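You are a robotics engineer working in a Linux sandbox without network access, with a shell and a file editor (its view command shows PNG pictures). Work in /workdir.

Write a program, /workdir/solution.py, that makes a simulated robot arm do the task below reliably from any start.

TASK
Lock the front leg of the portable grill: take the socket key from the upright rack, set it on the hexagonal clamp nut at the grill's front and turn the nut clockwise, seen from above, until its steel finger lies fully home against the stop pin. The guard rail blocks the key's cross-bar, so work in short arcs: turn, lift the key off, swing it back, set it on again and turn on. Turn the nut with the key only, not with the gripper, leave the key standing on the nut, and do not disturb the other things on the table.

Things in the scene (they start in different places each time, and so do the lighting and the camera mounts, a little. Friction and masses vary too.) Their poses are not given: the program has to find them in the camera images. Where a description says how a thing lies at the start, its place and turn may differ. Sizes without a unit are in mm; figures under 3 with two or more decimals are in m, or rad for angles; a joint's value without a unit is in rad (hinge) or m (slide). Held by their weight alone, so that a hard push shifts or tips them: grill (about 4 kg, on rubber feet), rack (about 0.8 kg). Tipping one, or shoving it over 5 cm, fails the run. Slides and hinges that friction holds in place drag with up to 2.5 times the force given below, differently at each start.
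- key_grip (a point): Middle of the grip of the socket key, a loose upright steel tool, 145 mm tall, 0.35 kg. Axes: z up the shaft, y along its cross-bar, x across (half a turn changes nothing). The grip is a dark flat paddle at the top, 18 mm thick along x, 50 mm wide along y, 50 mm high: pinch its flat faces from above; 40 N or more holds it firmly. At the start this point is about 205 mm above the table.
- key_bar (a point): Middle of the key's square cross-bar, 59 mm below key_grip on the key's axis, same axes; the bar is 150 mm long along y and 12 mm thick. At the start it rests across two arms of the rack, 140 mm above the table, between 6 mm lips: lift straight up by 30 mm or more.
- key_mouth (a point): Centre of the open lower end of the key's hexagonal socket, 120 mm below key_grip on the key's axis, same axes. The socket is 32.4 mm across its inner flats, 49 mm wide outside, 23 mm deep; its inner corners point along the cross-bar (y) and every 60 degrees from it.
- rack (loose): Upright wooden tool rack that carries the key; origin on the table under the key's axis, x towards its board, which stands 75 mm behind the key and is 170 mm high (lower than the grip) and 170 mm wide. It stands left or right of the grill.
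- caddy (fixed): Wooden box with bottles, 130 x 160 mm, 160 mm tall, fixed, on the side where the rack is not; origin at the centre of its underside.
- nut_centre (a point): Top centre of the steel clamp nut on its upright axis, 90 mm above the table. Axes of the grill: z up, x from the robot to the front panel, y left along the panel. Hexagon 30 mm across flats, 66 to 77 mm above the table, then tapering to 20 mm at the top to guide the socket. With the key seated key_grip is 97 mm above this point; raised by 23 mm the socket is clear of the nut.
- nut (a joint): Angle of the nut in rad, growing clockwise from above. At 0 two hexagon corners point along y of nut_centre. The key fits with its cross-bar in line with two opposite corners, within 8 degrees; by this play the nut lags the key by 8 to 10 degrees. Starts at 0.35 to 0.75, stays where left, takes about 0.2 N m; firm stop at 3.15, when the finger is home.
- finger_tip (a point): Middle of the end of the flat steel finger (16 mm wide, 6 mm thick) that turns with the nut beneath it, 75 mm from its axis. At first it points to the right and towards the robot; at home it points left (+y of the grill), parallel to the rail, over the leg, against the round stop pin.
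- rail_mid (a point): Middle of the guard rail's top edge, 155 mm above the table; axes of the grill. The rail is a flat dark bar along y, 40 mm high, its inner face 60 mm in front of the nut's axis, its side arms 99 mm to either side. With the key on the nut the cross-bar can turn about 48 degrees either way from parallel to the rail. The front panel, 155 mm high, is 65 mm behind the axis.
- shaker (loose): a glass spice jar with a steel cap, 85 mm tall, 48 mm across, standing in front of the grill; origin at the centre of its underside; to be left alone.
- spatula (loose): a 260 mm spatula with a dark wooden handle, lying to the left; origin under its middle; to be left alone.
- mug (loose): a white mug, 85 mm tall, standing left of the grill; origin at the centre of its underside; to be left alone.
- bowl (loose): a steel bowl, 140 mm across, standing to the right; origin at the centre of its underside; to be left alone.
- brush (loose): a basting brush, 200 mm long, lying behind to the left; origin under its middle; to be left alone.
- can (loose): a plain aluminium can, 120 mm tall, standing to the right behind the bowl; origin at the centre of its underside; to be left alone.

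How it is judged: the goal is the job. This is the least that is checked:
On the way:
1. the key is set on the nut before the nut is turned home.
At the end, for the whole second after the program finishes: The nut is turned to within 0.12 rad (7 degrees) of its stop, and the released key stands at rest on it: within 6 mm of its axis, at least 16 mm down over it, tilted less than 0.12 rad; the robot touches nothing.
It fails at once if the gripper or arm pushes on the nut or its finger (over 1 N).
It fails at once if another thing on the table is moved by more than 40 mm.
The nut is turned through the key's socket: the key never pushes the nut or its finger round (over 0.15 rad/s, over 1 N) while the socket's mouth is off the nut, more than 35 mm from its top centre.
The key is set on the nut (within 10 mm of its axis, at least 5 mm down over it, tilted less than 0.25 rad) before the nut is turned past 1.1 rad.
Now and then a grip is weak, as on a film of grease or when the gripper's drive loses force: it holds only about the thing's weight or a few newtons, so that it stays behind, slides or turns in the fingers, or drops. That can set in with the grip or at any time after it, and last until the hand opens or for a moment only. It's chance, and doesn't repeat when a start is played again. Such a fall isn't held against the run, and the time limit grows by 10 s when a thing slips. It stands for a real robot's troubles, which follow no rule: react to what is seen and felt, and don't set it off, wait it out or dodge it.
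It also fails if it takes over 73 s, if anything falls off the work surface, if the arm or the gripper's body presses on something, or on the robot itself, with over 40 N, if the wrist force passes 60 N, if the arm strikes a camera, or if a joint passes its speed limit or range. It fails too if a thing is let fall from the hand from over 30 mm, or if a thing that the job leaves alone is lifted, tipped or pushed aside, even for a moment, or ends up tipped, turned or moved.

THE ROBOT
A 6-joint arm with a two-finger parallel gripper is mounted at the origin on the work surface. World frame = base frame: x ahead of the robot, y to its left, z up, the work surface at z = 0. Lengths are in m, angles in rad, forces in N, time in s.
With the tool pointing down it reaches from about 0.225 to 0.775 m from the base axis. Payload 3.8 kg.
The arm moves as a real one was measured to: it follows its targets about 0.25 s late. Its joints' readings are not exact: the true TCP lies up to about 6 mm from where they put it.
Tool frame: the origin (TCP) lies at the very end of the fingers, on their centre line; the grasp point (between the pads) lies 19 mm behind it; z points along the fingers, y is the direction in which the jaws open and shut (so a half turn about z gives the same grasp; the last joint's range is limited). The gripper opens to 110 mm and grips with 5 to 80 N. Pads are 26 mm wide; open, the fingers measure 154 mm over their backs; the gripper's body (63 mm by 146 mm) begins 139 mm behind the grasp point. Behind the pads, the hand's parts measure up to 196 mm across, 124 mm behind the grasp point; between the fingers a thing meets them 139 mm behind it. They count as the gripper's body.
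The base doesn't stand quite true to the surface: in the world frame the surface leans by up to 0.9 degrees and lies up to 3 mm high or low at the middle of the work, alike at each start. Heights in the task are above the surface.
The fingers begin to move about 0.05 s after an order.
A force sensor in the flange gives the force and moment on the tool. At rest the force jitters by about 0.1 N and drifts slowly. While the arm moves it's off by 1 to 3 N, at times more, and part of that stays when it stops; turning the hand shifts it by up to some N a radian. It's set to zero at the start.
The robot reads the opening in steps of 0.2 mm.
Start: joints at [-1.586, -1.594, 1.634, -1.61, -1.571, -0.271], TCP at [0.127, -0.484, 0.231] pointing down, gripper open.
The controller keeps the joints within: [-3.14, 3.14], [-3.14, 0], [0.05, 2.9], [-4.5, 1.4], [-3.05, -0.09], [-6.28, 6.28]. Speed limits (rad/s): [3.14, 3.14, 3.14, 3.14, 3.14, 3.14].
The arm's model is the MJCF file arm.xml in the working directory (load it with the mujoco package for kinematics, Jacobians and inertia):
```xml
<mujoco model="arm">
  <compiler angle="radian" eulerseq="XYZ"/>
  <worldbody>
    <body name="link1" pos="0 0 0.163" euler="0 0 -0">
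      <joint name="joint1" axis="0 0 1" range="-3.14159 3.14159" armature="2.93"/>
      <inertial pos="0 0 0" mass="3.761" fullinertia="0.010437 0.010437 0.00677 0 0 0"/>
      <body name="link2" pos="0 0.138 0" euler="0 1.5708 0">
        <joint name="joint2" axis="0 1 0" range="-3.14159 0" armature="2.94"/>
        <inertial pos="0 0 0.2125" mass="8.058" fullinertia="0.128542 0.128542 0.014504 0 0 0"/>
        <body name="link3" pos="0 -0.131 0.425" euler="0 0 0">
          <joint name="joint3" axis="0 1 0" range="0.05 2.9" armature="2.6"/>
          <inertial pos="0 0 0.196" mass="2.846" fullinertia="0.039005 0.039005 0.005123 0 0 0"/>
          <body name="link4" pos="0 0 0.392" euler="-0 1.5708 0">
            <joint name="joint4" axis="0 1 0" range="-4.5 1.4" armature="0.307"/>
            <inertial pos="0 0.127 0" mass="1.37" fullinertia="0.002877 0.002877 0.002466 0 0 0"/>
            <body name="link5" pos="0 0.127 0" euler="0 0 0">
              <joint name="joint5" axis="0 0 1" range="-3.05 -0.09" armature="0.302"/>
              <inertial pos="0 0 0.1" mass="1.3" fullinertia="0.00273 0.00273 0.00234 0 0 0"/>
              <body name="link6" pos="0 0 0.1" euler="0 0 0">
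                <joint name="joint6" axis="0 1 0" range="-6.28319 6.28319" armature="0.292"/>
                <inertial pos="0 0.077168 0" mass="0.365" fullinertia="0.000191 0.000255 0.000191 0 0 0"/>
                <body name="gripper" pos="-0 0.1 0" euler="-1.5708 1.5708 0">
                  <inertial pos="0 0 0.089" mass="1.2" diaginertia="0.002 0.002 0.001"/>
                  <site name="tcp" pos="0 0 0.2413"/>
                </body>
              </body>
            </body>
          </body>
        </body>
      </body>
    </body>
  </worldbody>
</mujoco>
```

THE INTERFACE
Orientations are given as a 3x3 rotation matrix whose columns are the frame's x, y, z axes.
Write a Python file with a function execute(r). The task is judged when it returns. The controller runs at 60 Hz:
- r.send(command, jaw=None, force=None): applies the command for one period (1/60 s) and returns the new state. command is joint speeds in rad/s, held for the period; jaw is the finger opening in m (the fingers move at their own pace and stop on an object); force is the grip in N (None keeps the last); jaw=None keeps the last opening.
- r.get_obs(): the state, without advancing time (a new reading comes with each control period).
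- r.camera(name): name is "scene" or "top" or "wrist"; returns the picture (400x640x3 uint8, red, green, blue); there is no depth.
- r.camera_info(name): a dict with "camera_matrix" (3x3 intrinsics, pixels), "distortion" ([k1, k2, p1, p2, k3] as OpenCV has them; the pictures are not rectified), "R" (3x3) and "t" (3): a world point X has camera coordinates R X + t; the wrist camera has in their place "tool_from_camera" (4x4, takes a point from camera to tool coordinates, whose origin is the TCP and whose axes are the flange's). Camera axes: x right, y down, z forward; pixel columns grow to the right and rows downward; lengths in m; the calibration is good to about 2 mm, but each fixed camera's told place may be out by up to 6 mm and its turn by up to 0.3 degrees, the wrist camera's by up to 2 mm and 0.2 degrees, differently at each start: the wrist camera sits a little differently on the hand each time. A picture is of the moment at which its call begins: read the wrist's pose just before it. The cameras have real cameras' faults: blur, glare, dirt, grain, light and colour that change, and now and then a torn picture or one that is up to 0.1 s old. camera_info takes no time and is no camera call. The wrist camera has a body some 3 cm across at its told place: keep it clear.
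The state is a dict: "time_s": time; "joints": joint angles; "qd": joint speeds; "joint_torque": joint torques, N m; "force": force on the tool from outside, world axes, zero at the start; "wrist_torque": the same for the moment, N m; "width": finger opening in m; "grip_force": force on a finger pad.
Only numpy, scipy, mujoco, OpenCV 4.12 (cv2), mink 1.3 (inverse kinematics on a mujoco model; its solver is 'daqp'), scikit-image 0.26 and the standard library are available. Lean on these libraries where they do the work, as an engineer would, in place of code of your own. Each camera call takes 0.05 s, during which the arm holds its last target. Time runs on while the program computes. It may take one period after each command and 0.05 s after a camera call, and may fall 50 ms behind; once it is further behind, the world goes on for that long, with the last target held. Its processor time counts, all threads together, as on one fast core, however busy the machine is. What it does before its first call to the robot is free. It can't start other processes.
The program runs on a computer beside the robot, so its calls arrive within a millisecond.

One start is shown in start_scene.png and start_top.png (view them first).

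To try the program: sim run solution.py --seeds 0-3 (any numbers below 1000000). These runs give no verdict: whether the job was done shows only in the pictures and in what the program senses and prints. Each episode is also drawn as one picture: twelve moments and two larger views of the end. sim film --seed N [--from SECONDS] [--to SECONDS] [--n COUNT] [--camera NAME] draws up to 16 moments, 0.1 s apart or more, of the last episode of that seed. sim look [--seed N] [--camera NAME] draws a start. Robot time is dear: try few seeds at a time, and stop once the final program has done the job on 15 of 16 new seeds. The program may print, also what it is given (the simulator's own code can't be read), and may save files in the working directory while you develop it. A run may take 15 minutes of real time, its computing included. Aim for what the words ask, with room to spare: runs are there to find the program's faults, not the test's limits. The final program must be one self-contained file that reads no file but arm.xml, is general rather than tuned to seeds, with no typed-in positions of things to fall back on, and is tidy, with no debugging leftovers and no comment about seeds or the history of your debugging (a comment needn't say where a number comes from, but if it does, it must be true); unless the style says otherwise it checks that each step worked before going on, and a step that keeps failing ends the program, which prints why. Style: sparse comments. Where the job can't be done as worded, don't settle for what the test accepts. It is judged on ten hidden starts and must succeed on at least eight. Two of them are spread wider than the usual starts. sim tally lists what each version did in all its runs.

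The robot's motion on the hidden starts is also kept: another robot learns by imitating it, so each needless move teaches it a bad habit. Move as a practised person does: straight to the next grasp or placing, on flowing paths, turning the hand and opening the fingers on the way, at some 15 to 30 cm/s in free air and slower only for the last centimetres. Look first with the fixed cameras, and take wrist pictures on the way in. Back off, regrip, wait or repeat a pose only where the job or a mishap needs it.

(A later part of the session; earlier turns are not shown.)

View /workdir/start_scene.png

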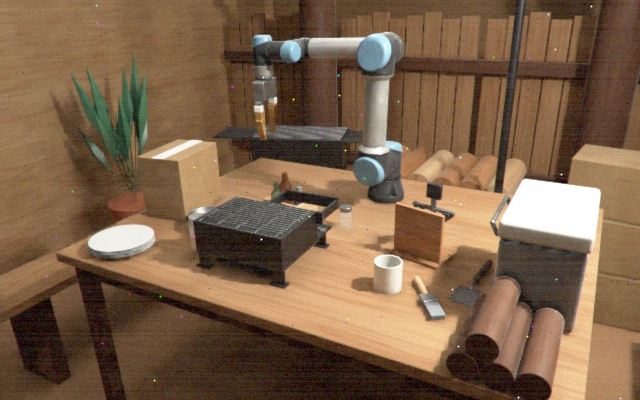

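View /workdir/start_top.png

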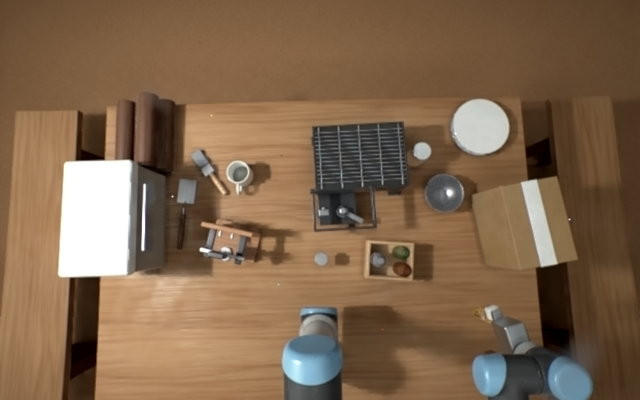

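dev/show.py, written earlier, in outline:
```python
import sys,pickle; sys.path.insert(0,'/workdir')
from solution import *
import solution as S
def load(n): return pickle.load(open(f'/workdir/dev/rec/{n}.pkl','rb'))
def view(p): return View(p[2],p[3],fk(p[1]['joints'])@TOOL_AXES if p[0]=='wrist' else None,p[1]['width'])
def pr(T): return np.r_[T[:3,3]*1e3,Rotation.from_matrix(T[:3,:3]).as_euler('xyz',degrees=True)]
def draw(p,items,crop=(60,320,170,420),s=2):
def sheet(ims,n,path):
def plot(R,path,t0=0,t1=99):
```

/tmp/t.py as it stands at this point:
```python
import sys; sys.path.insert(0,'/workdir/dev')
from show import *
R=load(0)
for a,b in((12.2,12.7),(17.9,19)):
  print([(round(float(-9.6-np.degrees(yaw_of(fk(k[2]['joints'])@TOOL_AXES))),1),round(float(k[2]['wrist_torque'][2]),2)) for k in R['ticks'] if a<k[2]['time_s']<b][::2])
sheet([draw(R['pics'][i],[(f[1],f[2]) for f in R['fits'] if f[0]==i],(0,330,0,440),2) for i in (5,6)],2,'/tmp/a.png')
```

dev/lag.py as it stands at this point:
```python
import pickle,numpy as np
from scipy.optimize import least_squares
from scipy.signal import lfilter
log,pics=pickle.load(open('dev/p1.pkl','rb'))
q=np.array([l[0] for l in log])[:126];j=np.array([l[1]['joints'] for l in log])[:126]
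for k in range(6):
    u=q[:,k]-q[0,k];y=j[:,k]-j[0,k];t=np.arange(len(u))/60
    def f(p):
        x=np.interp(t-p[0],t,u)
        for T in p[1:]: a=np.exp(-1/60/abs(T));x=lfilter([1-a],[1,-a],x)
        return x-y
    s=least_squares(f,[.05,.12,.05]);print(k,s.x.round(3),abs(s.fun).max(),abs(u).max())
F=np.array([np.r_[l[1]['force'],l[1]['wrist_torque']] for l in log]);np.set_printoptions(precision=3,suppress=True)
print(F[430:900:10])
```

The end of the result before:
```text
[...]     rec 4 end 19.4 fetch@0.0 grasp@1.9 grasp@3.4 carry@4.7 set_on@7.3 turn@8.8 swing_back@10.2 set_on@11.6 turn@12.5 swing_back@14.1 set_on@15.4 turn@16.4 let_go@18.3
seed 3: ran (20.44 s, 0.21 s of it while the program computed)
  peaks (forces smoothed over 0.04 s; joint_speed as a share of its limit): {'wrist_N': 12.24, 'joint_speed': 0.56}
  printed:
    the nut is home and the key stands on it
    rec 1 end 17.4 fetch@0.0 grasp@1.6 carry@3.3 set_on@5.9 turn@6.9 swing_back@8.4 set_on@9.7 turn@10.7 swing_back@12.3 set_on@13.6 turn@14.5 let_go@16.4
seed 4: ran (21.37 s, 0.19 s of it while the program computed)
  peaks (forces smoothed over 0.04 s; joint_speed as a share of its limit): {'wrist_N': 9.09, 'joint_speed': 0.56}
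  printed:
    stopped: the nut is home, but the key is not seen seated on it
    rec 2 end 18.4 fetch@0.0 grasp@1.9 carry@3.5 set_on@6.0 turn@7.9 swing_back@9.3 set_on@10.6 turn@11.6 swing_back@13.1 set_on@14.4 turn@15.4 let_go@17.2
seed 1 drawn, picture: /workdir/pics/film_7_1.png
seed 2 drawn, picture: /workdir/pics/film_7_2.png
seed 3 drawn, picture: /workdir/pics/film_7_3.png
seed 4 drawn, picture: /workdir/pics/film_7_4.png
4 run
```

```bash
cd /workdir; for i in 1 2 3; do python dev/show.py $i; cp /tmp/a.png /tmp/a$i.png; echo; done; python dev/show.py 4; python -c "
import cv2,numpy as np
cv2.imwrite('/tmp/c.png',cv2.resize(np.vstack([cv2.imread('/tmp/a%d.png'%i) for i in (2,3)]),None,fx=.9,fy=.9,interpolation=cv2.INTER_AREA))"
```

View /tmp/c.png

View /tmp/b.png

```text
1 1.64 KEY 0.76 [ 292.  -312.2  198.     0.     0.   -26. ] [  1.8  13.  -75.9   0.    0.   -3. ]
2 1.89 KEY 0.75 [ 290.1 -315.   198.     0.    -0.   -25.4] [  0.6   5.8 -45.9   0.   -0.   -1.6]
3 2.74 KEY 0.69 [ 290.9 -315.7  197.2    0.     0.1  -25.4] [ 1.  -0.3 20.7  0.   0.1 -0. ]
4 3.26 KEY 0.75 [ 291.  -315.8  223.1    0.1    0.2  -25.4] [ 1.1 -0.3 20.6  0.   0.1 -0.1]
5 5.22 KEY 0.56 [568.7 -81.1 298.9   0.1   0.   28.1] [ 0.7 -1.1 20.8  0.1  0.2 -0.1]
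5 5.22 GRATED 0.68 [574.3 -73.9  91.    0.   -0.    1.9] 
5 5.22 FINGER 0.84 [574.3 -73.9  91.    0.   -0.  -30.5] 
6 5.88 KEY 0.59 [574.1 -74.4 232.3   0.1   0.   29.4] [ 0.7 -1.3 20.8  0.1  0.2 -0.1]
6 5.88 GRATED 0.66 [574.4 -74.2  83.5   0.   -0.    2.1] 
6 5.88 FINGER 0.87 [574.4 -74.2  83.5   0.   -0.  -30.8] 
7 8.82 KEY 0.67 [575.4 -74.8 194.   -0.    0.1 -26.5] [ 0.9 -1.3 21.   0.   0.2 -0.1]
7 8.82 GRATED 0.63 [572.8 -75.6  92.2   0.1   0.    1.9] 
7 8.82 FINGER 0.37 [572.8 -75.6  92.2   0.1   0.1 -20.1] 
8 9.72 KEY 0.56 [574.5 -74.3 210.5   0.    0.1  32.4] [ 0.9 -1.3 21.1  0.   0.2 -0. ]
9 12.72 KEY 0.66 [575.3 -75.  193.9  -0.    0.1 -26.5] [ 0.9 -1.3 21.2  0.   0.2 -0.1]
9 12.72 GRATED 0.60 [572.7 -75.5  92.3   0.2   0.1   2. ] 
9 12.72 FINGER 0.83 [ 572.7  -75.5   92.3   -0.2    0.  -143.3] 
10 13.59 KEY 0.57 [574.4 -74.4 210.5   0.    0.1  29.1] [ 0.8 -1.3 21.3  0.   0.2 -0. ]
11 17.43 KEY 0.67 [575.5 -74.8 177.7  -0.1   0.  -15.8] [  0.7  -1.1 -61.6  -0.    0.3   2. ]

1 1.88 KEY 0.67 [ 406.5 -380.3  198.    -0.    -0.   -28.8] [  8.9   2.  -73.9   0.    0.   -2.2]
2 2.12 KEY 0.70 [ 404.6 -381.3  199.2    0.    -0.1  -28.8] [  5.6  -2.4 -42.3   0.   -0.1  -1.6]
3 2.96 KEY 0.60 [ 405.4 -382.   191.5    0.     0.   -28.8] [ 1.  -0.2 13.8  0.   0.  -0. ]
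4 3.48 KEY 0.66 [ 405.3 -382.   217.3    0.1    0.1  -28.8] [ 0.8 -0.2 13.7  0.   0.1 -0. ]
5 5.36 KEY 0.60 [535.9 -62.8 298.9   0.    0.1  13.9] [ 0.7 -1.  13.7  0.1  0.1 -0.1]
5 5.36 GRATED 0.76 [543.  -65.2  88.2   0.   -0.2  -8.3] 
5 5.36 FINGER 0.84 [543.  -65.2  88.2   0.2  -0.1 -47.6] 
6 6.01 KEY 0.66 [542.6 -64.8 230.1  -0.    0.   12.5] [ 0.8 -1.1 14.   0.   0.1 -0.1]
6 6.01 GRATED 0.64 [542.6 -65.8  88.2   0.1  -0.1  -8.3] 
6 6.01 FINGER 0.82 [542.6 -65.8  88.2   0.1  -0.  -47.9] 
7 9.71 KEY 0.66 [544.  -66.4 187.6  -0.    0.1 -37.9] [ 1.6 -1.1 13.9 -0.   0.1 -0.1]
7 9.71 GRATED 0.63 [541.1 -66.6  88.1   0.1  -0.1  -7.9] 
7 9.71 FINGER 0.28 [541.1 -66.6  88.1   0.1  -0.1 -32.6] 
8 10.61 KEY 0.54 [542.  -66.1 204.2  -0.   -0.   19.4] [ 0.9 -1.1 14.1 -0.1  0.1 -0.1]
9 13.57 KEY 0.67 [543.4 -66.2 187.6  -0.    0.1 -37.9] [ 1.  -1.  14.1 -0.1  0.  -0.1]
9 13.57 GRATED 0.64 [541.  -66.6  88.2   0.1  -0.1  -7.9] 
9 13.57 FINGER 0.72 [ 541.   -66.6   88.2    0.     0.1 -155.7] 
10 14.44 KEY 0.57 [542.4 -65.9 204.3  -0.    0.   16.2] [ 0.8 -1.  14.3 -0.1  0.  -0.1]
11 18.26 KEY 0.31 [544.1 -63.5 189.7  -0.    0.  -16.6] [  0.1   1.3 -50.3  -0.1   0.1   9.4]
12 18.31 KEY 0.29 [544.3 -62.1 185.   -0.    0.  -17.7] [ -0.3   2.7 -55.9  -0.2   0.1   8.4]
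13 18.36 KEY 0.30 [544.2 -61.9 185.1  -0.1  -0.  -17.6] [ -0.4   2.8 -56.5  -0.2   0.1   8.4]

1 2.74 KEY 0.66 [ 590.2 -252.8  201.8   -0.    -0.1   14.8] [  4.1  -8.6 -70.1   0.   -0.1  -0.4]
2 2.99 KEY 0.65 [ 589.9 -252.8  201.4    0.    -0.1   14.6] [  1.1  -9.6 -40.4   0.   -0.1  -0.5]
3 3.83 KEY 0.60 [ 592.6 -251.4  194.9   -0.    -0.    14.6] [ 2.9  0.8 15.  -0.  -0.  -0. ]
4 4.34 KEY 0.57 [ 592.5 -251.5  220.8    0.     0.1   14.7] [ 2.8  0.7 15.2 -0.   0.   0. ]
5 6.41 KEY 0.63 [588.4 145.2 300.5   0.    0.1  39.8] [ 2.6  0.1 15.4 -0.   0.   0. ]
5 6.41 GRATED 0.76 [594.4 141.8  91.    0.1  -0.2   9.6] 
5 6.41 FINGER 0.84 [594.4 141.8  91.    0.1  -0.1 -19.1] 
6 7.08 KEY 0.60 [593.8 142.4 232.4  -0.    0.1  40.8] [ 2.6  0.1 15.5 -0.1  0.   0. ]
6 7.08 GRATED 0.65 [593.5 141.2  92.9   0.   -0.1   9.6] 
6 7.08 FINGER 0.84 [593.5 141.2  92.9   0.1  -0.  -18. ] 
7 11.07 KEY 0.59 [595.7 140.  191.8  -0.1   0.1 -18.1] [ 3.   0.6 15.6 -0.1  0.   0. ]
7 11.07 GRATED 0.62 [594.5 139.7  98.4   0.1  -0.   12.6] 
7 11.07 FINGER 0.38 [594.5 139.7  98.4   0.1   0.  -11.8] 
8 11.97 KEY 0.54 [593.8 140.7 207.5  -0.    0.   38.6] [ 2.7  0.2 15.7 -0.2  0.   0. ]
9 14.94 KEY 0.63 [596.5 140.  191.3  -0.1   0.1 -19.5] [ 2.9  0.5 15.9 -0.2  0.   0. ]
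9 14.94 GRATED 0.58 [592.8 139.5  93.8   0.    0.    9.6] 
9 14.94 FINGER 0.81 [ 592.8  139.5   93.8   -0.    -0.  -136.8] 
10 15.82 KEY 0.58 [593.9 140.5 207.8  -0.    0.   36.2] [ 2.6 -0.1 16.  -0.2  0.   0.1]
11 19.61 KEY 0.29 [596.  144.8 184.1  -0.    0.    0.6] [  1.7   4.  -57.8  -0.2   0.1   8.9]
12 19.66 KEY 0.33 [596.3 143.7 187.7  -0.    0.    0.8] [  2.3   3.  -55.1  -0.2   0.1   9.2]
13 19.71 KEY 0.30 [596.2 143.3 188.6  -0.    0.    0.9] [  2.4   2.6 -54.9  -0.2   0.1   9.3]

1 1.93 KEY 0.70 [ 356.4 -293.2  201.2    0.    -0.   -26.7] [ -0.2  -0.4 -70.8   0.    0.   -0.1]
2 2.18 KEY 0.68 [ 356.9 -292.4  200.     0.    -0.   -26.8] [ -0.4  -2.1 -41.7   0.   -0.    0.2]
3 3.02 KEY 0.72 [ 356.9 -292.8  197.9    0.     0.   -26.8] [ 0.1 -0.4 19.4  0.   0.  -0. ]
4 3.17 KEY 0.72 [ 356.9 -292.8  197.7    0.1    0.   -26.9] [ 0.1 -0.3 19.3  0.1  0.1 -0. ]
5 3.37 KEY 0.72 [ 356.2 -294.4  200.9   -0.     0.1  -27.1] [ 0.2 -2.  21.4  0.   0.1 -0.2]
6 3.62 KEY 0.78 [ 357.4 -292.6  197.    -0.     0.   -27.3] [ 0.4  0.3 18.3 -0.   0.1 -0.4]
7 4.20 KEY 0.78 [ 357.5 -293.   197.6   -0.     0.   -27.3] [ 0.3 -0.1 22.1  0.   0.  -0. ]
8 4.72 KEY 0.75 [ 357.8 -292.9  223.5    0.1    0.2  -27.3] [ 0.4 -0.1 22.1  0.   0.1 -0. ]
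9 6.62 KEY 0.72 [568.5 -18.1 298.9   0.1   0.1  15.5] [ 0.4 -0.5 22.2  0.1  0.1 -0.1]
9 6.62 GRATED 0.65 [568.5 -14.7  84.3   0.   -0.1  -8. ] 
9 6.62 FINGER 0.84 [568.5 -14.7  84.3   0.1  -0.1 -41.8] 
10 7.27 KEY 0.70 [568.6 -14.9 226.6   0.    0.1  18. ] [ 0.3 -0.6 22.5  0.1  0.2 -0.1]
10 7.27 GRATED 0.68 [567.2 -18.5  90.1   0.    0.   -8. ] 
10 7.27 FINGER 0.82 [567.2 -18.5  90.1  -0.    0.  -42.8] 
11 10.65 KEY 0.67 [569.1 -18.4 194.2  -0.    0.1 -36.7] [ 0.6 -0.8 22.5  0.1  0.2 -0.1]
11 10.65 GRATED 0.64 [567.7 -18.5  89.7  -0.   -0.1  -8.3] 
11 10.65 FINGER 0.40 [567.7 -18.5  89.7   0.   -0.1 -30.6] 
12 11.55 KEY 0.55 [567.1 -18.5 210.9   0.    0.1  21.9] [ 0.4 -0.7 22.6  0.1  0.3 -0.1]
13 14.53 KEY 0.75 [569.1 -18.5 194.1  -0.    0.1 -36.7] [ 0.8 -0.9 22.4  0.1  0.2 -0.1]
13 14.53 GRATED 0.54 [568.3 -18.6  94.4   0.   -0.1  -4.7] 
13 14.53 FINGER 0.70 [ 568.3  -18.6   94.4    0.     0.1 -149. ] 
14 15.42 KEY 0.57 [566.8 -18.5 210.9   0.    0.1  20.3] [ 0.4 -0.7 22.5  0.1  0.3 -0.1]
15 19.40 KEY 0.60 [569.1 -18.1 184.   -0.   -0.  -27.5] [  0.3  -0.5 -54.3   0.1   0.2   2. ]
```

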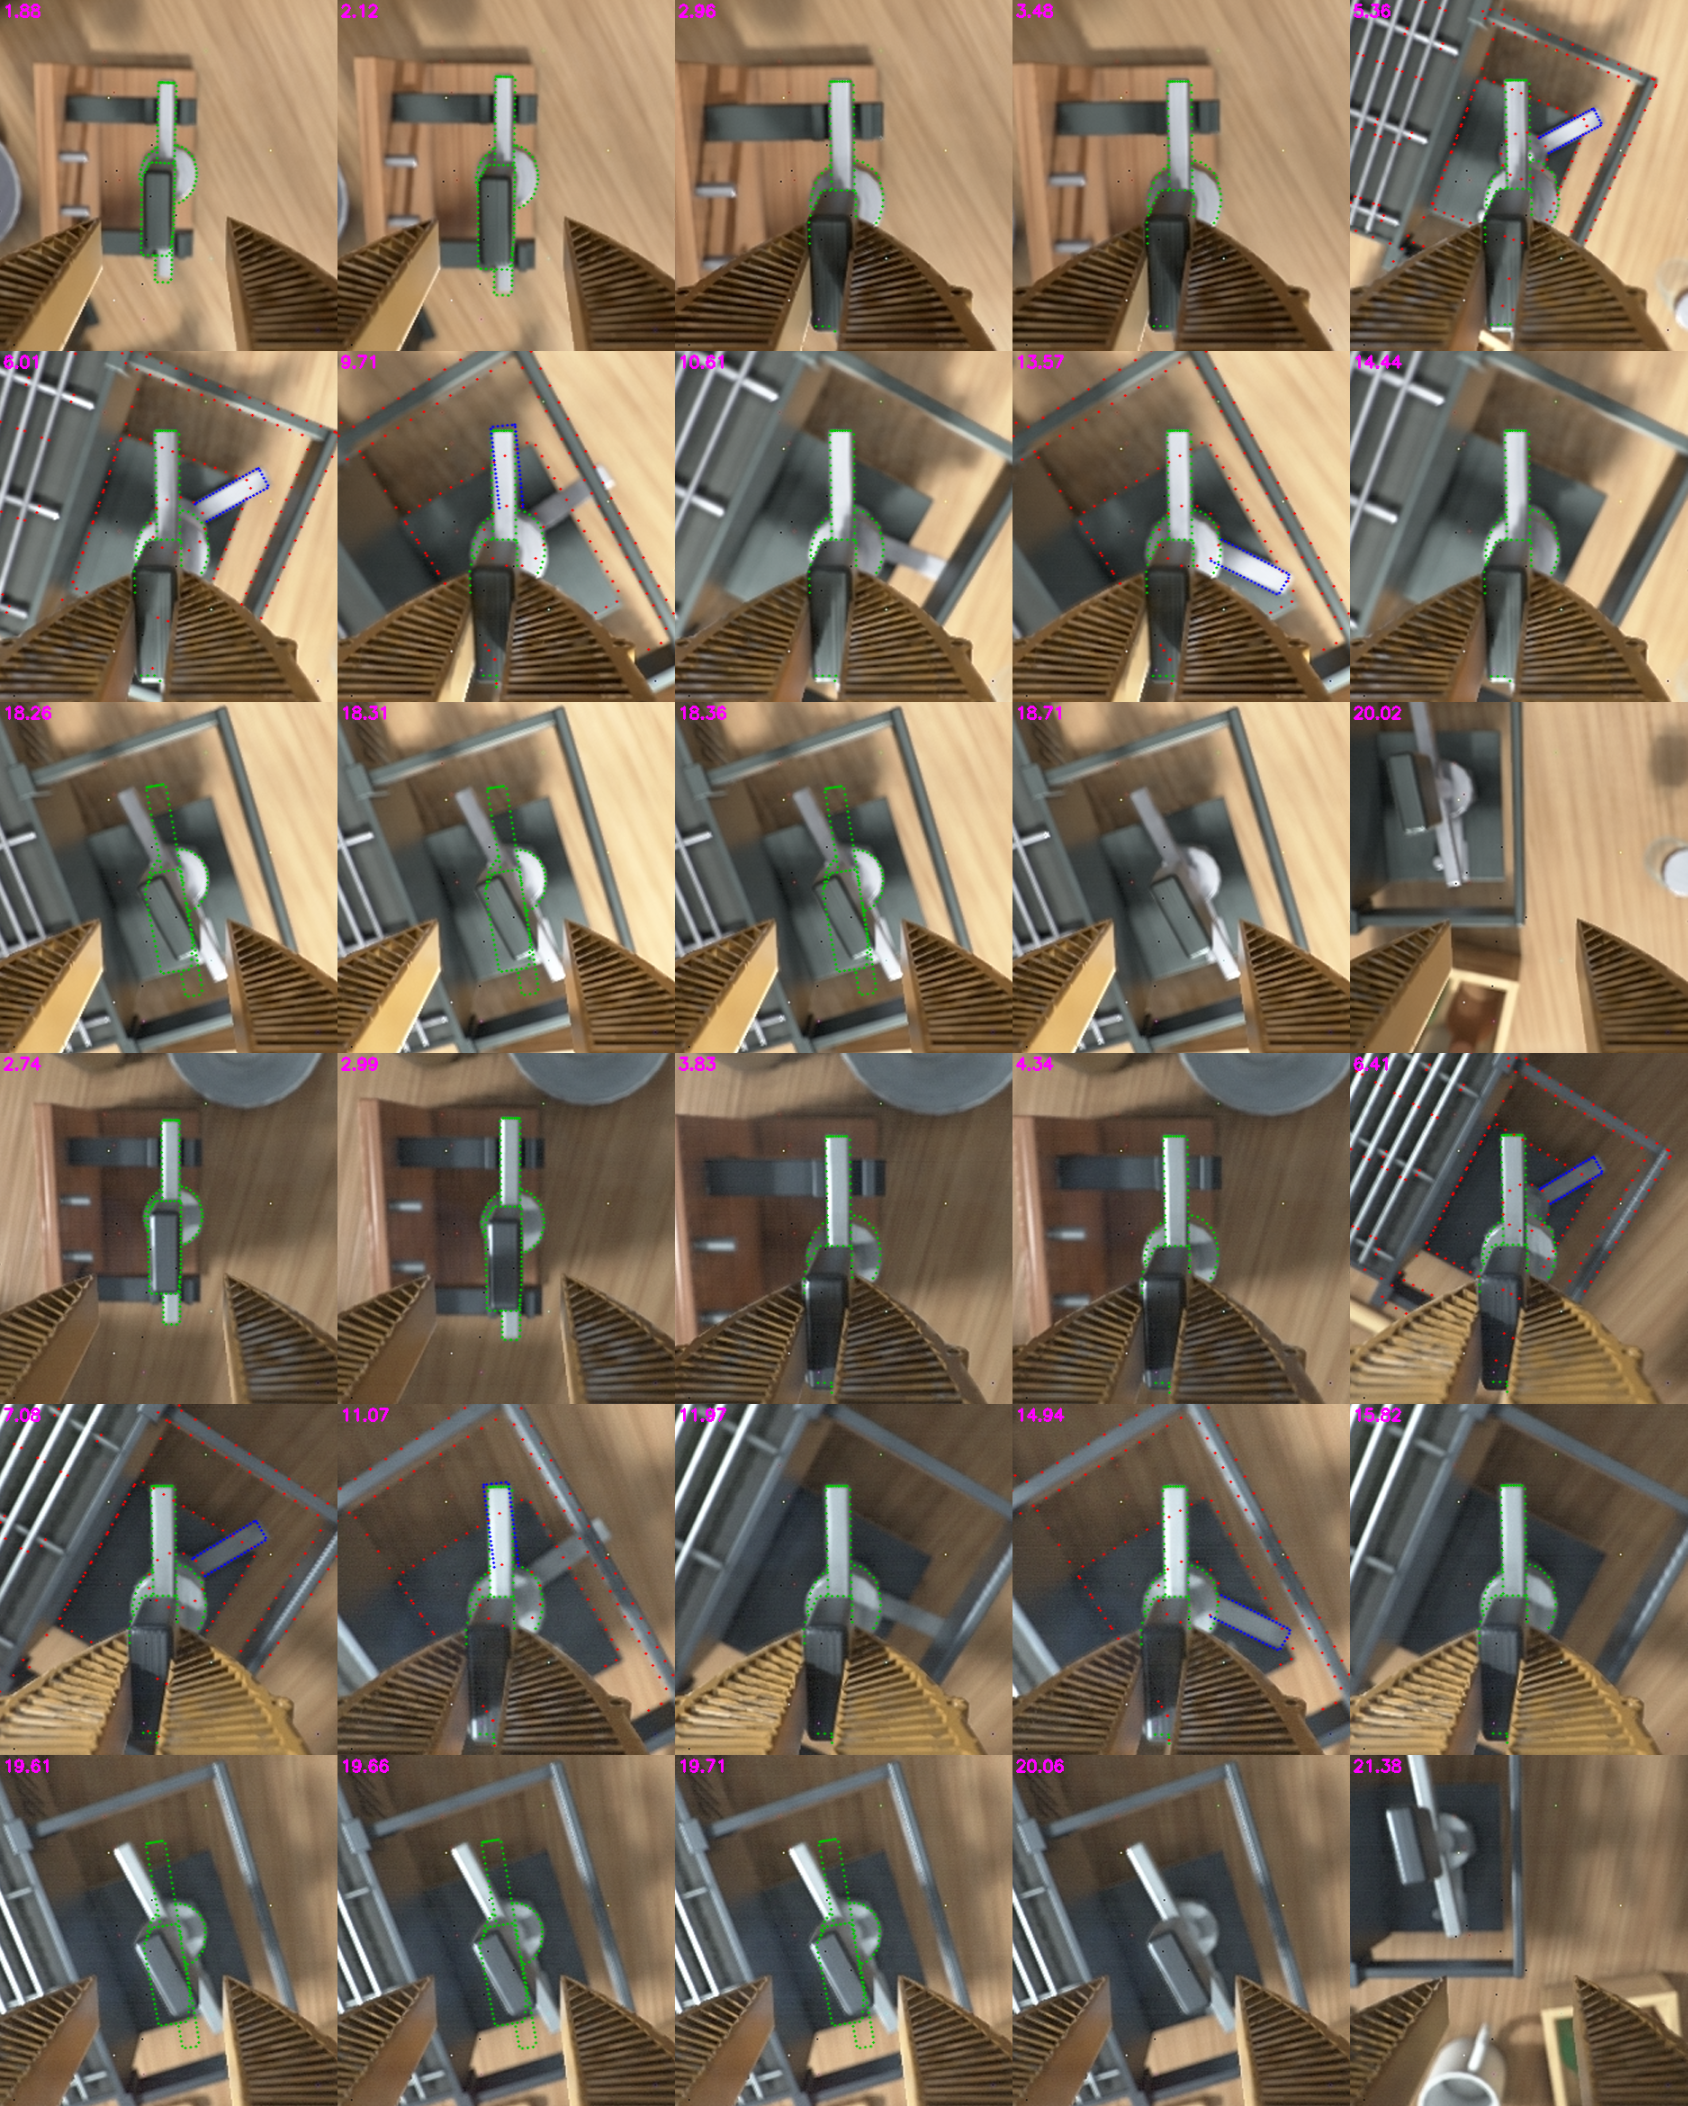

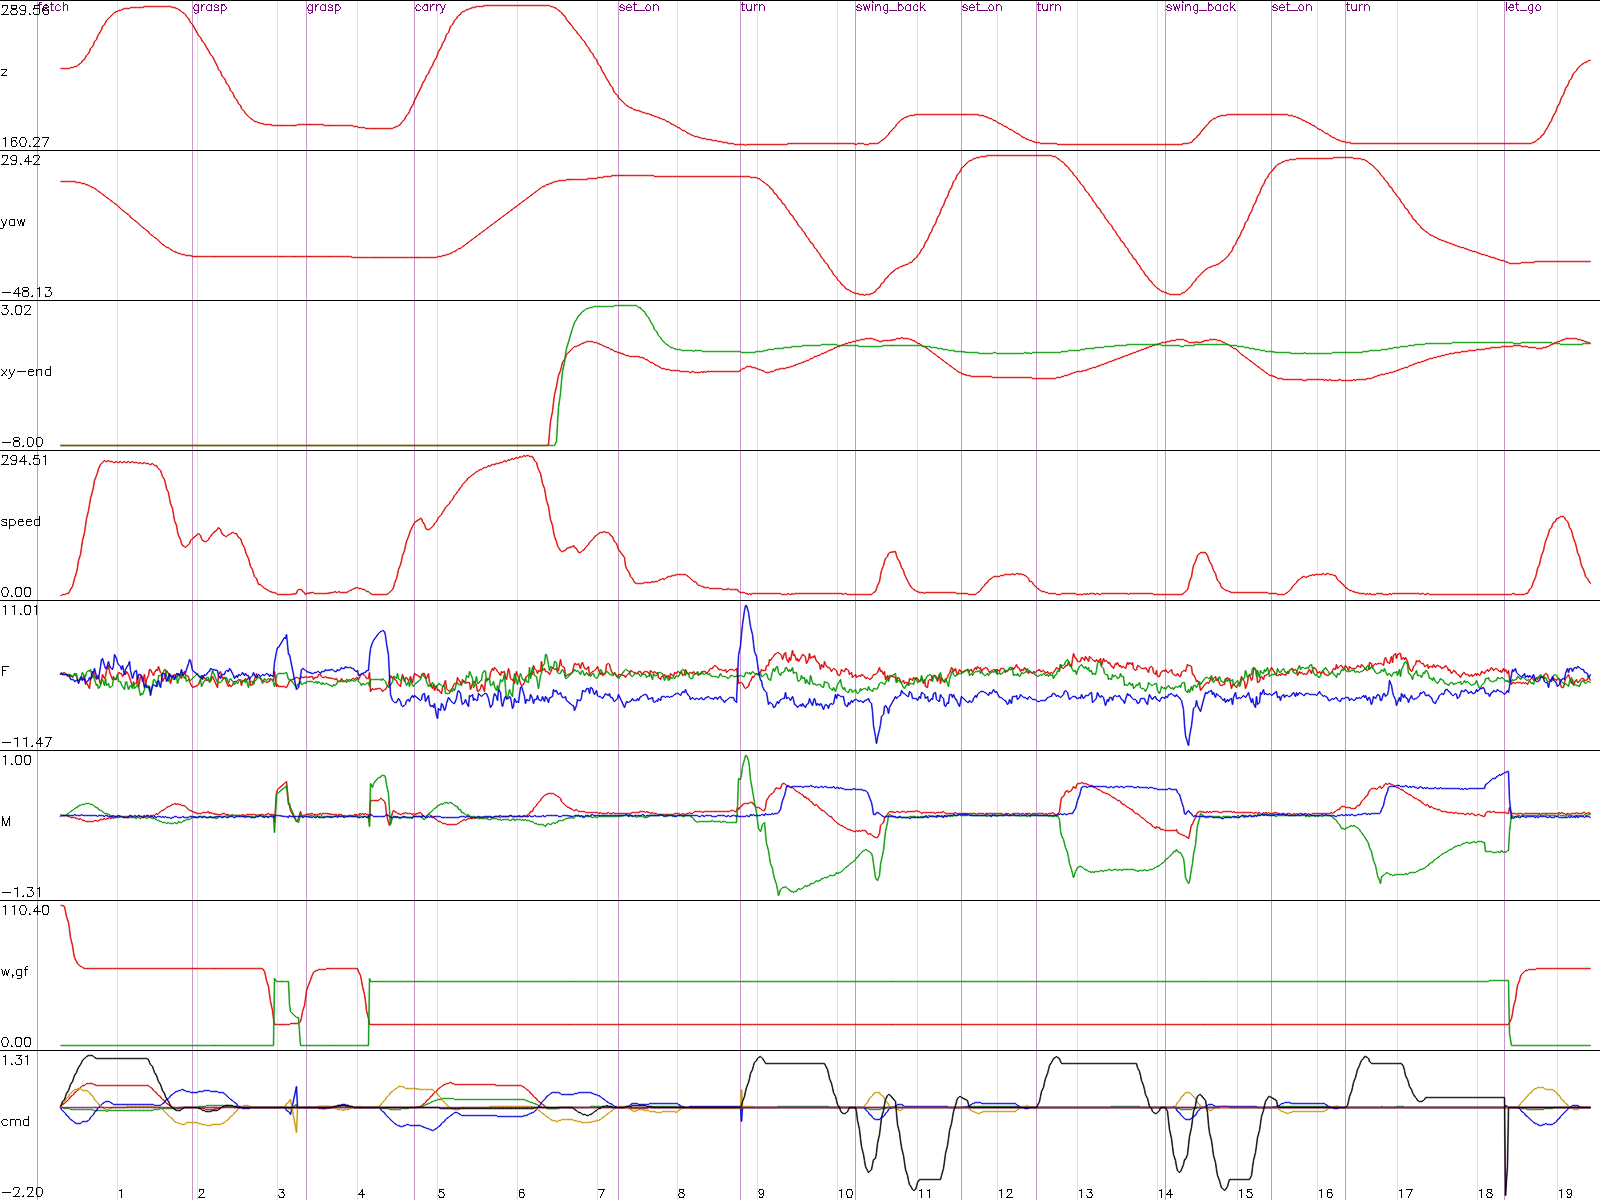

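```bash
cd /workdir; cat > /tmp/t.py <<'E'
import sys; sys.path.insert(0,'/workdir/dev')
from show import *
R=load(4)
print([(round(k[2]['time_s'],2),round(k[2]['grip_force'],1),k[1]) for k in R['ticks'] if 2.9<k[2]['time_s']<3.4])
o=[]
for n in range(5):
    R=load(n);t=[e[0] for e in R['ev'] if e[1]=='turn'][0]
    z=[fk(k[2]['joints'])[2,3] for k in R['ticks'] if k[2]['time_s']<=t][-1]
    print(n,'touch',round(z*1e3,1),[round(f[2][2,3]*1e3,1) for f in R['fits'] if f[1][0]=='G'])
    i=3 if n<4 else 7
    o.append(draw(R['pics'][i],[(f[1],f[2]) for f in R['fits'] if f[0]==i],(110,320,255,335),5))
sheet(o,5,'/tmp/a.png')
E
python /tmp/t.py
```

View /tmp/a.png

```text
[(2.92, 0.0, 0.0), (2.93, 0.0, 0.0), (2.95, 0.0, 0.0), (2.97, 52.3, 0.0), (2.98, 50.0, 0.0), (3.0, 50.0, 0.0), (3.02, 50.0, 0.0), (3.08, 50.0, 0.0), (3.1, 50.0, 0.0), (3.12, 50.0, 0.0), (3.13, 50.1, 0.0), (3.15, 32.2, 0.0), (3.17, 26.2, 0.0), (3.23, 21.6, 0.06), (3.25, 21.5, 0.06), (3.27, 21.4, 0.06), (3.28, 0.0, 0.06), (3.3, 0.0, 0.06), (3.32, 0.0, 0.06), (3.33, 0.0, 0.06), (3.35, 0.0, 0.06), (3.37, 0.0, 0.06)]
0 touch 162.8 [np.float64(90.2), np.float64(92.6), np.float64(95.0), np.float64(92.0), np.float64(91.3), np.float64(91.4), np.float64(91.3)]
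1 touch 161.8 [np.float64(91.0), np.float64(83.5), np.float64(92.2), np.float64(92.3)]
2 touch 162.3 [np.float64(88.2), np.float64(88.2), np.float64(88.1), np.float64(88.2)]
3 touch 164.5 [np.float64(91.0), np.float64(92.9), np.float64(98.4), np.float64(93.8)]
4 touch 160.5 [np.float64(84.3), np.float64(90.1), np.float64(89.7), np.float64(94.4)]
```

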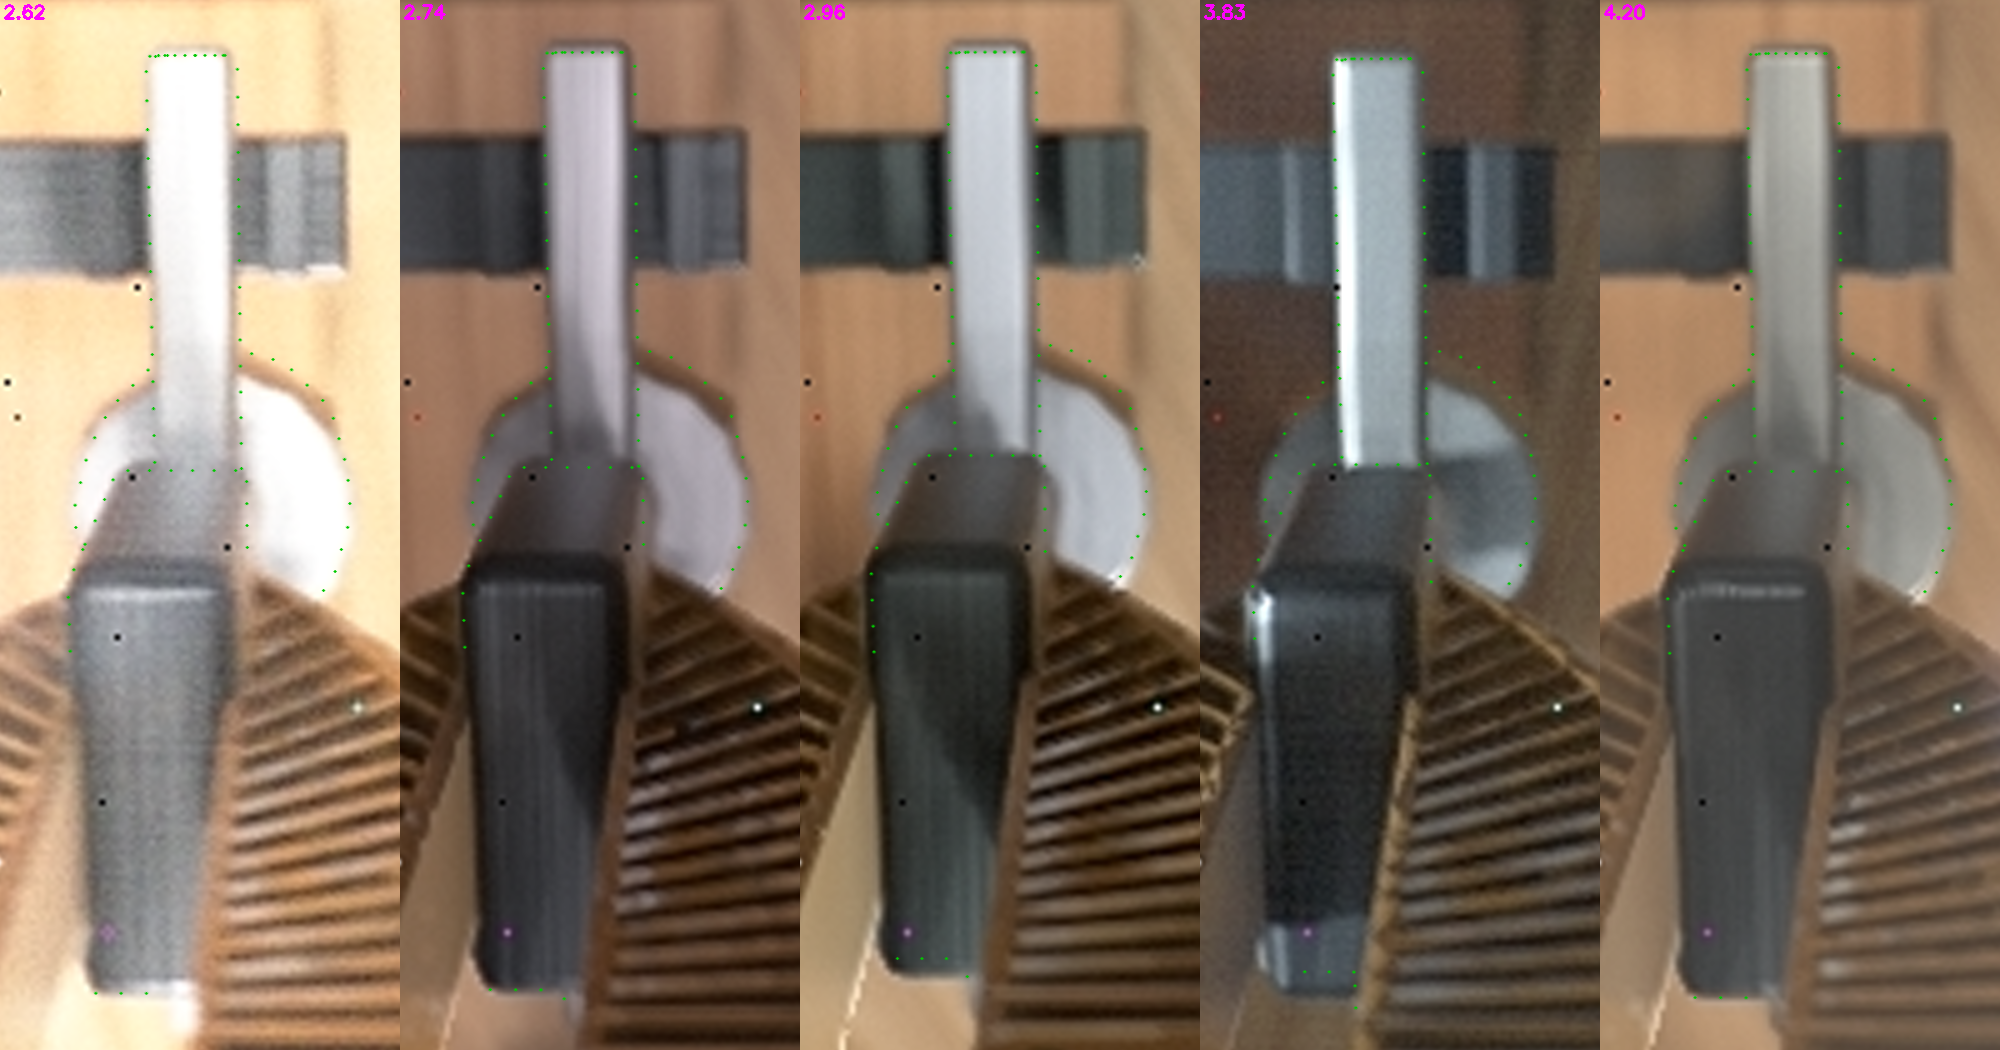

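```bash
cd /workdir; cat > dev/cal2.py <<'E'
import sys; sys.path.insert(0,'/workdir/dev')
from show import *
d0=dict(rt=6,sw=3,by0=-217,by1=86,bz=-40,px=-44,py0=-51,py1=84,pz=-40,hr=22,hz=-24,cy=68,cp=67.3,cz=66,cw=2,rx=90,rp=14.3,rz=69.5,rw=2,fl=76,fz=-25,fw=8)
sig=np.array([2,1,3,3,8,3,3,3,4,2,4,3,1,4,1,3,.5,4,1,3,4,1])
def mk(d):
    d=type('D',(),d)
    P=[(box(-60-d.rt,-60,-102,102,25,65),9,0),(box(-66,65,99-d.sw,99+d.sw,25,65),9,0),(box(-66,65,-99-d.sw,-99+d.sw,25,65),9,0),(box(65,285,d.by0,d.by1,d.bz,65),14.9,0),
       (box(d.px,65,d.py0,d.py1,d.pz-6,d.pz),9,0),(drum(d.hr,d.hz-10,d.hz),12,1)]
    P+=[(box(70,280,y-d.cw,y+d.cw,d.cz-.5,d.cz+.5),25,1) for y in d.cy-d.cp*np.arange(5)]
    P+=[(box(x-d.rw,x+d.rw,-213,83,d.rz-.5,d.rz+.5),50,1) for x in d.rx+d.rp*np.arange(8)]
    return Shape(P),Shape([(box(-d.fw,d.fw,-d.fl,-20,d.fz-6,d.fz),3,1),(drum(22,-34,-24),0,0)])
def match(a,b):
    i=np.linalg.norm(a.points[:,None]-b.points[None],axis=2).argmin(1);return b.points[i]-a.points
V=[]
for n in range(5):
    R=load(n)
    for i,nm,p,f in R['fits']:
        if nm[0]=='G':
            k=[x[2] for x in R['fits'] if x[0]==i and x[1]=='KEY'][0];fi=[x for x in R['fits'] if x[0]==i and x[1]=='FINGER'][0]
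            V.append([view(R['pics'][i]),p,[(KEY,k)],fi[2] if fi[3]>.58 else None,n])
log,pics=pickle.load(open('dev/p1.pkl','rb'));h=frame((0.0004,0,.017))
for i in (8,11,12,13): v=view(pics[i]);V.append([v,frame((.636,-.0865,.0905),-.167),[(KEY,v.hand@h)],frame((.636,-.0865,.0905),-.167-.535),9])
d=dict(d0);K=list(d)
for it in range(10):
    sh=mk(d);dP=[[],[]]
    for k in K:
        s2=mk({**d,k:d[k]+.01})
        for j in(0,1):dP[j].append(match(sh[j],s2[j])/.01)
    dP=[np.array(x) for x in dP];A=np.diag(1/sig**2.);b=A@np.array([d0[k]-d[k] for k in K]);Q=[]
    for e in V:
        v,g,o,fi,n=e;g,q=v.refine(sh[0],g,[.01,.01,.01,.003,.003,.1],o);e[1]=g;Q.append(q);rows=[]
        L=[(0,g)]
        if fi is not None:
            fi=g@frame(yaw=yaw_of(fi)-yaw_of(g));fi,_=v.refine(sh[1],fi,[1e-5]*5+[.1],o);e[3]=fi;L.append((1,fi))
        for j,T in L:
            seen=v.outline(sh[j],T,o);s,J=v.edges(sh[j],T,seen,6);l,m,r=s[:,:-2],s[:,1:-1],s[:,2:];w=2.5 if it<5 else 1.5
            pk=m*((m>=l)&(m>r))*np.exp(-.5*(np.arange(-5,6)/w)**2);bi=pk.argmax(1);ar=np.arange(len(seen));a_,b_,c_=l[ar,bi],m[ar,bi],r[ar,bi]
            er=bi-5+np.clip(.5*(a_-c_)/np.minimum(a_-2*b_+c_,-1e-6),-.5,.5);W=np.sqrt(b_*(pk[ar,bi]>0)/(1+(er/w*1.5)**2))
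            Jd=np.einsum('kni,ni->nk',dP[j][:,seen],J[:,:3]);Rr=(np.linalg.inv(g)@T)[:3,:3]
            rows.append(W[:,None]*np.c_[Jd,J[:,:3]@Rr.T,J[:,3:]@Rr.T,J[:,5]*j,er])
        M=np.vstack(rows);Jd,Jp,er=M[:,:len(K)],M[:,len(K):-1],M[:,-1]
        Hi=np.linalg.inv(Jp.T@Jp+np.diag(1/np.array([.1,.1,.1,.004,.004,1,1])**2));C=Jd.T@Jp
        A+=Jd.T@Jd-C@Hi@C.T;b+=Jd.T@er-C@Hi@Jp.T@er
    st=np.linalg.solve(A,b);d={k:d[k]+s for k,s in zip(K,st)};print(round(np.mean(Q),3),{k:round(float(x),2) for k,x in d.items()} if it%3==0 else '')
for e,q in zip(V,Q):print(e[4],pr(e[1]),round(q,2))
E
OMP_NUM_THREADS=1 python dev/cal2.py
```

```text
0.697 {'rt': 6.31, 'sw': 3.1, 'by0': -216.83, 'by1': 86.28, 'bz': -37.93, 'px': -43.35, 'py0': -50.26, 'py1': 84.8, 'pz': -37.27, 'hr': 21.54, 'hz': -21.7, 'cy': 68.04, 'cp': 67.13, 'cz': 66.02, 'cw': 1.93, 'rx': 89.21, 'rp': 14.07, 'rz': 71.48, 'rw': 1.83, 'fl': 77.92, 'fz': -26.15, 'fw': 7.89}
0.763 
0.798 
0.825 {'rt': 6.4, 'sw': 3.11, 'by0': -217.16, 'by1': 88.39, 'bz': -36.96, 'px': -42.95, 'py0': -49.92, 'py1': 83.44, 'pz': -31.35, 'hr': 21.03, 'hz': -22.02, 'cy': 67.21, 'cp': 66.68, 'cz': 67.2, 'cw': 1.9, 'rx': 88.34, 'rp': 13.94, 'rz': 73.13, 'rw': 1.79, 'fl': 78.89, 'fz': -25.73, 'fw': 7.85}
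0.828 
0.831 
0.83 {'rt': 6.36, 'sw': 3.16, 'by0': -217.31, 'by1': 88.08, 'bz': -37.6, 'px': -42.91, 'py0': -50.11, 'py1': 82.16, 'pz': -28.92, 'hr': 21.63, 'hz': -24.74, 'cy': 67.04, 'cp': 66.64, 'cz': 66.91, 'cw': 1.9, 'rx': 88.4, 'rp': 13.94, 'rz': 72.64, 'rw': 1.79, 'fl': 79.14, 'fz': -26.42, 'fw': 7.88}
0.834 
0.836 
0.837 {'rt': 6.3, 'sw': 3.16, 'by0': -217.5, 'by1': 87.6, 'bz': -38.56, 'px': -42.94, 'py0': -50.24, 'py1': 81.43, 'pz': -27.95, 'hr': 21.73, 'hz': -24.81, 'cy': 66.64, 'cp': 66.48, 'cz': 66.88, 'cw': 1.9, 'rx': 88.29, 'rp': 13.92, 'rz': 72.18, 'rw': 1.78, 'fl': 79.24, 'fz': -26.85, 'fw': 7.88}
0 [637.  -86.5  93.2   0.5  -0.2  -9.6] 0.9
0 [636.5 -86.8  92.1   0.5  -0.2  -9.5] 0.9
0 [636.2 -87.   94.6   0.2  -0.4  -8.6] 0.88
0 [635.9 -86.9  92.2   0.3  -0.1  -9.7] 0.84
0 [636.2 -87.   91.8   0.3  -0.2  -9.7] 0.86
0 [636.2 -87.   91.6   0.2  -0.4  -9.7] 0.87
0 [636.2 -87.   91.8   0.3  -0.3  -9.6] 0.88
1 [575.2 -74.2  93.3   0.1  -0.1   1.9] 0.84
1 [575.3 -74.3  85.4   0.1  -0.1   2.1] 0.84
1 [573.4 -75.3  92.1   0.6  -0.3   1.9] 0.77
1 [573.5 -75.3  92.    0.6  -0.4   1.9] 0.78
2 [543.5 -65.6  90.8   0.3  -0.1  -8.2] 0.88
2 [543.2 -66.1  90.    0.3  -0.1  -8.2] 0.92
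2 [541.5 -66.4  88.7   0.2  -0.4  -8.2] 0.83
2 [541.7 -66.4  88.4   0.3  -0.5  -8.2] 0.84
3 [594.7 142.1  94.4   0.4   0.    9.6] 0.85
3 [594.1 141.7  94.2   0.3   0.    9.5] 0.91
3 [594.8 140.   98.5   0.3  -0.3  12.6] 0.6
3 [593.2 139.4  94.   -0.   -0.1   9.5] 0.67
4 [569.1 -15.   86.8   0.2   0.1  -7.9] 0.86
4 [567.9 -18.3  91.9   0.2   0.1  -8.1] 0.83
4 [567.8 -18.1  90.6   0.1  -0.1  -8.3] 0.71
4 [568.  -18.3  95.5   0.   -0.3  -4.8] 0.7
9 [636.8 -86.2  93.6   0.2  -0.4  -9.6] 0.88
9 [637.1 -86.8  93.    0.2  -0.3  -9.6] 0.94
9 [636.7 -86.9  92.5   0.3  -0.3  -9.6] 0.91
9 [636.6 -86.8  92.    0.3  -0.3  -9.6] 0.91
```

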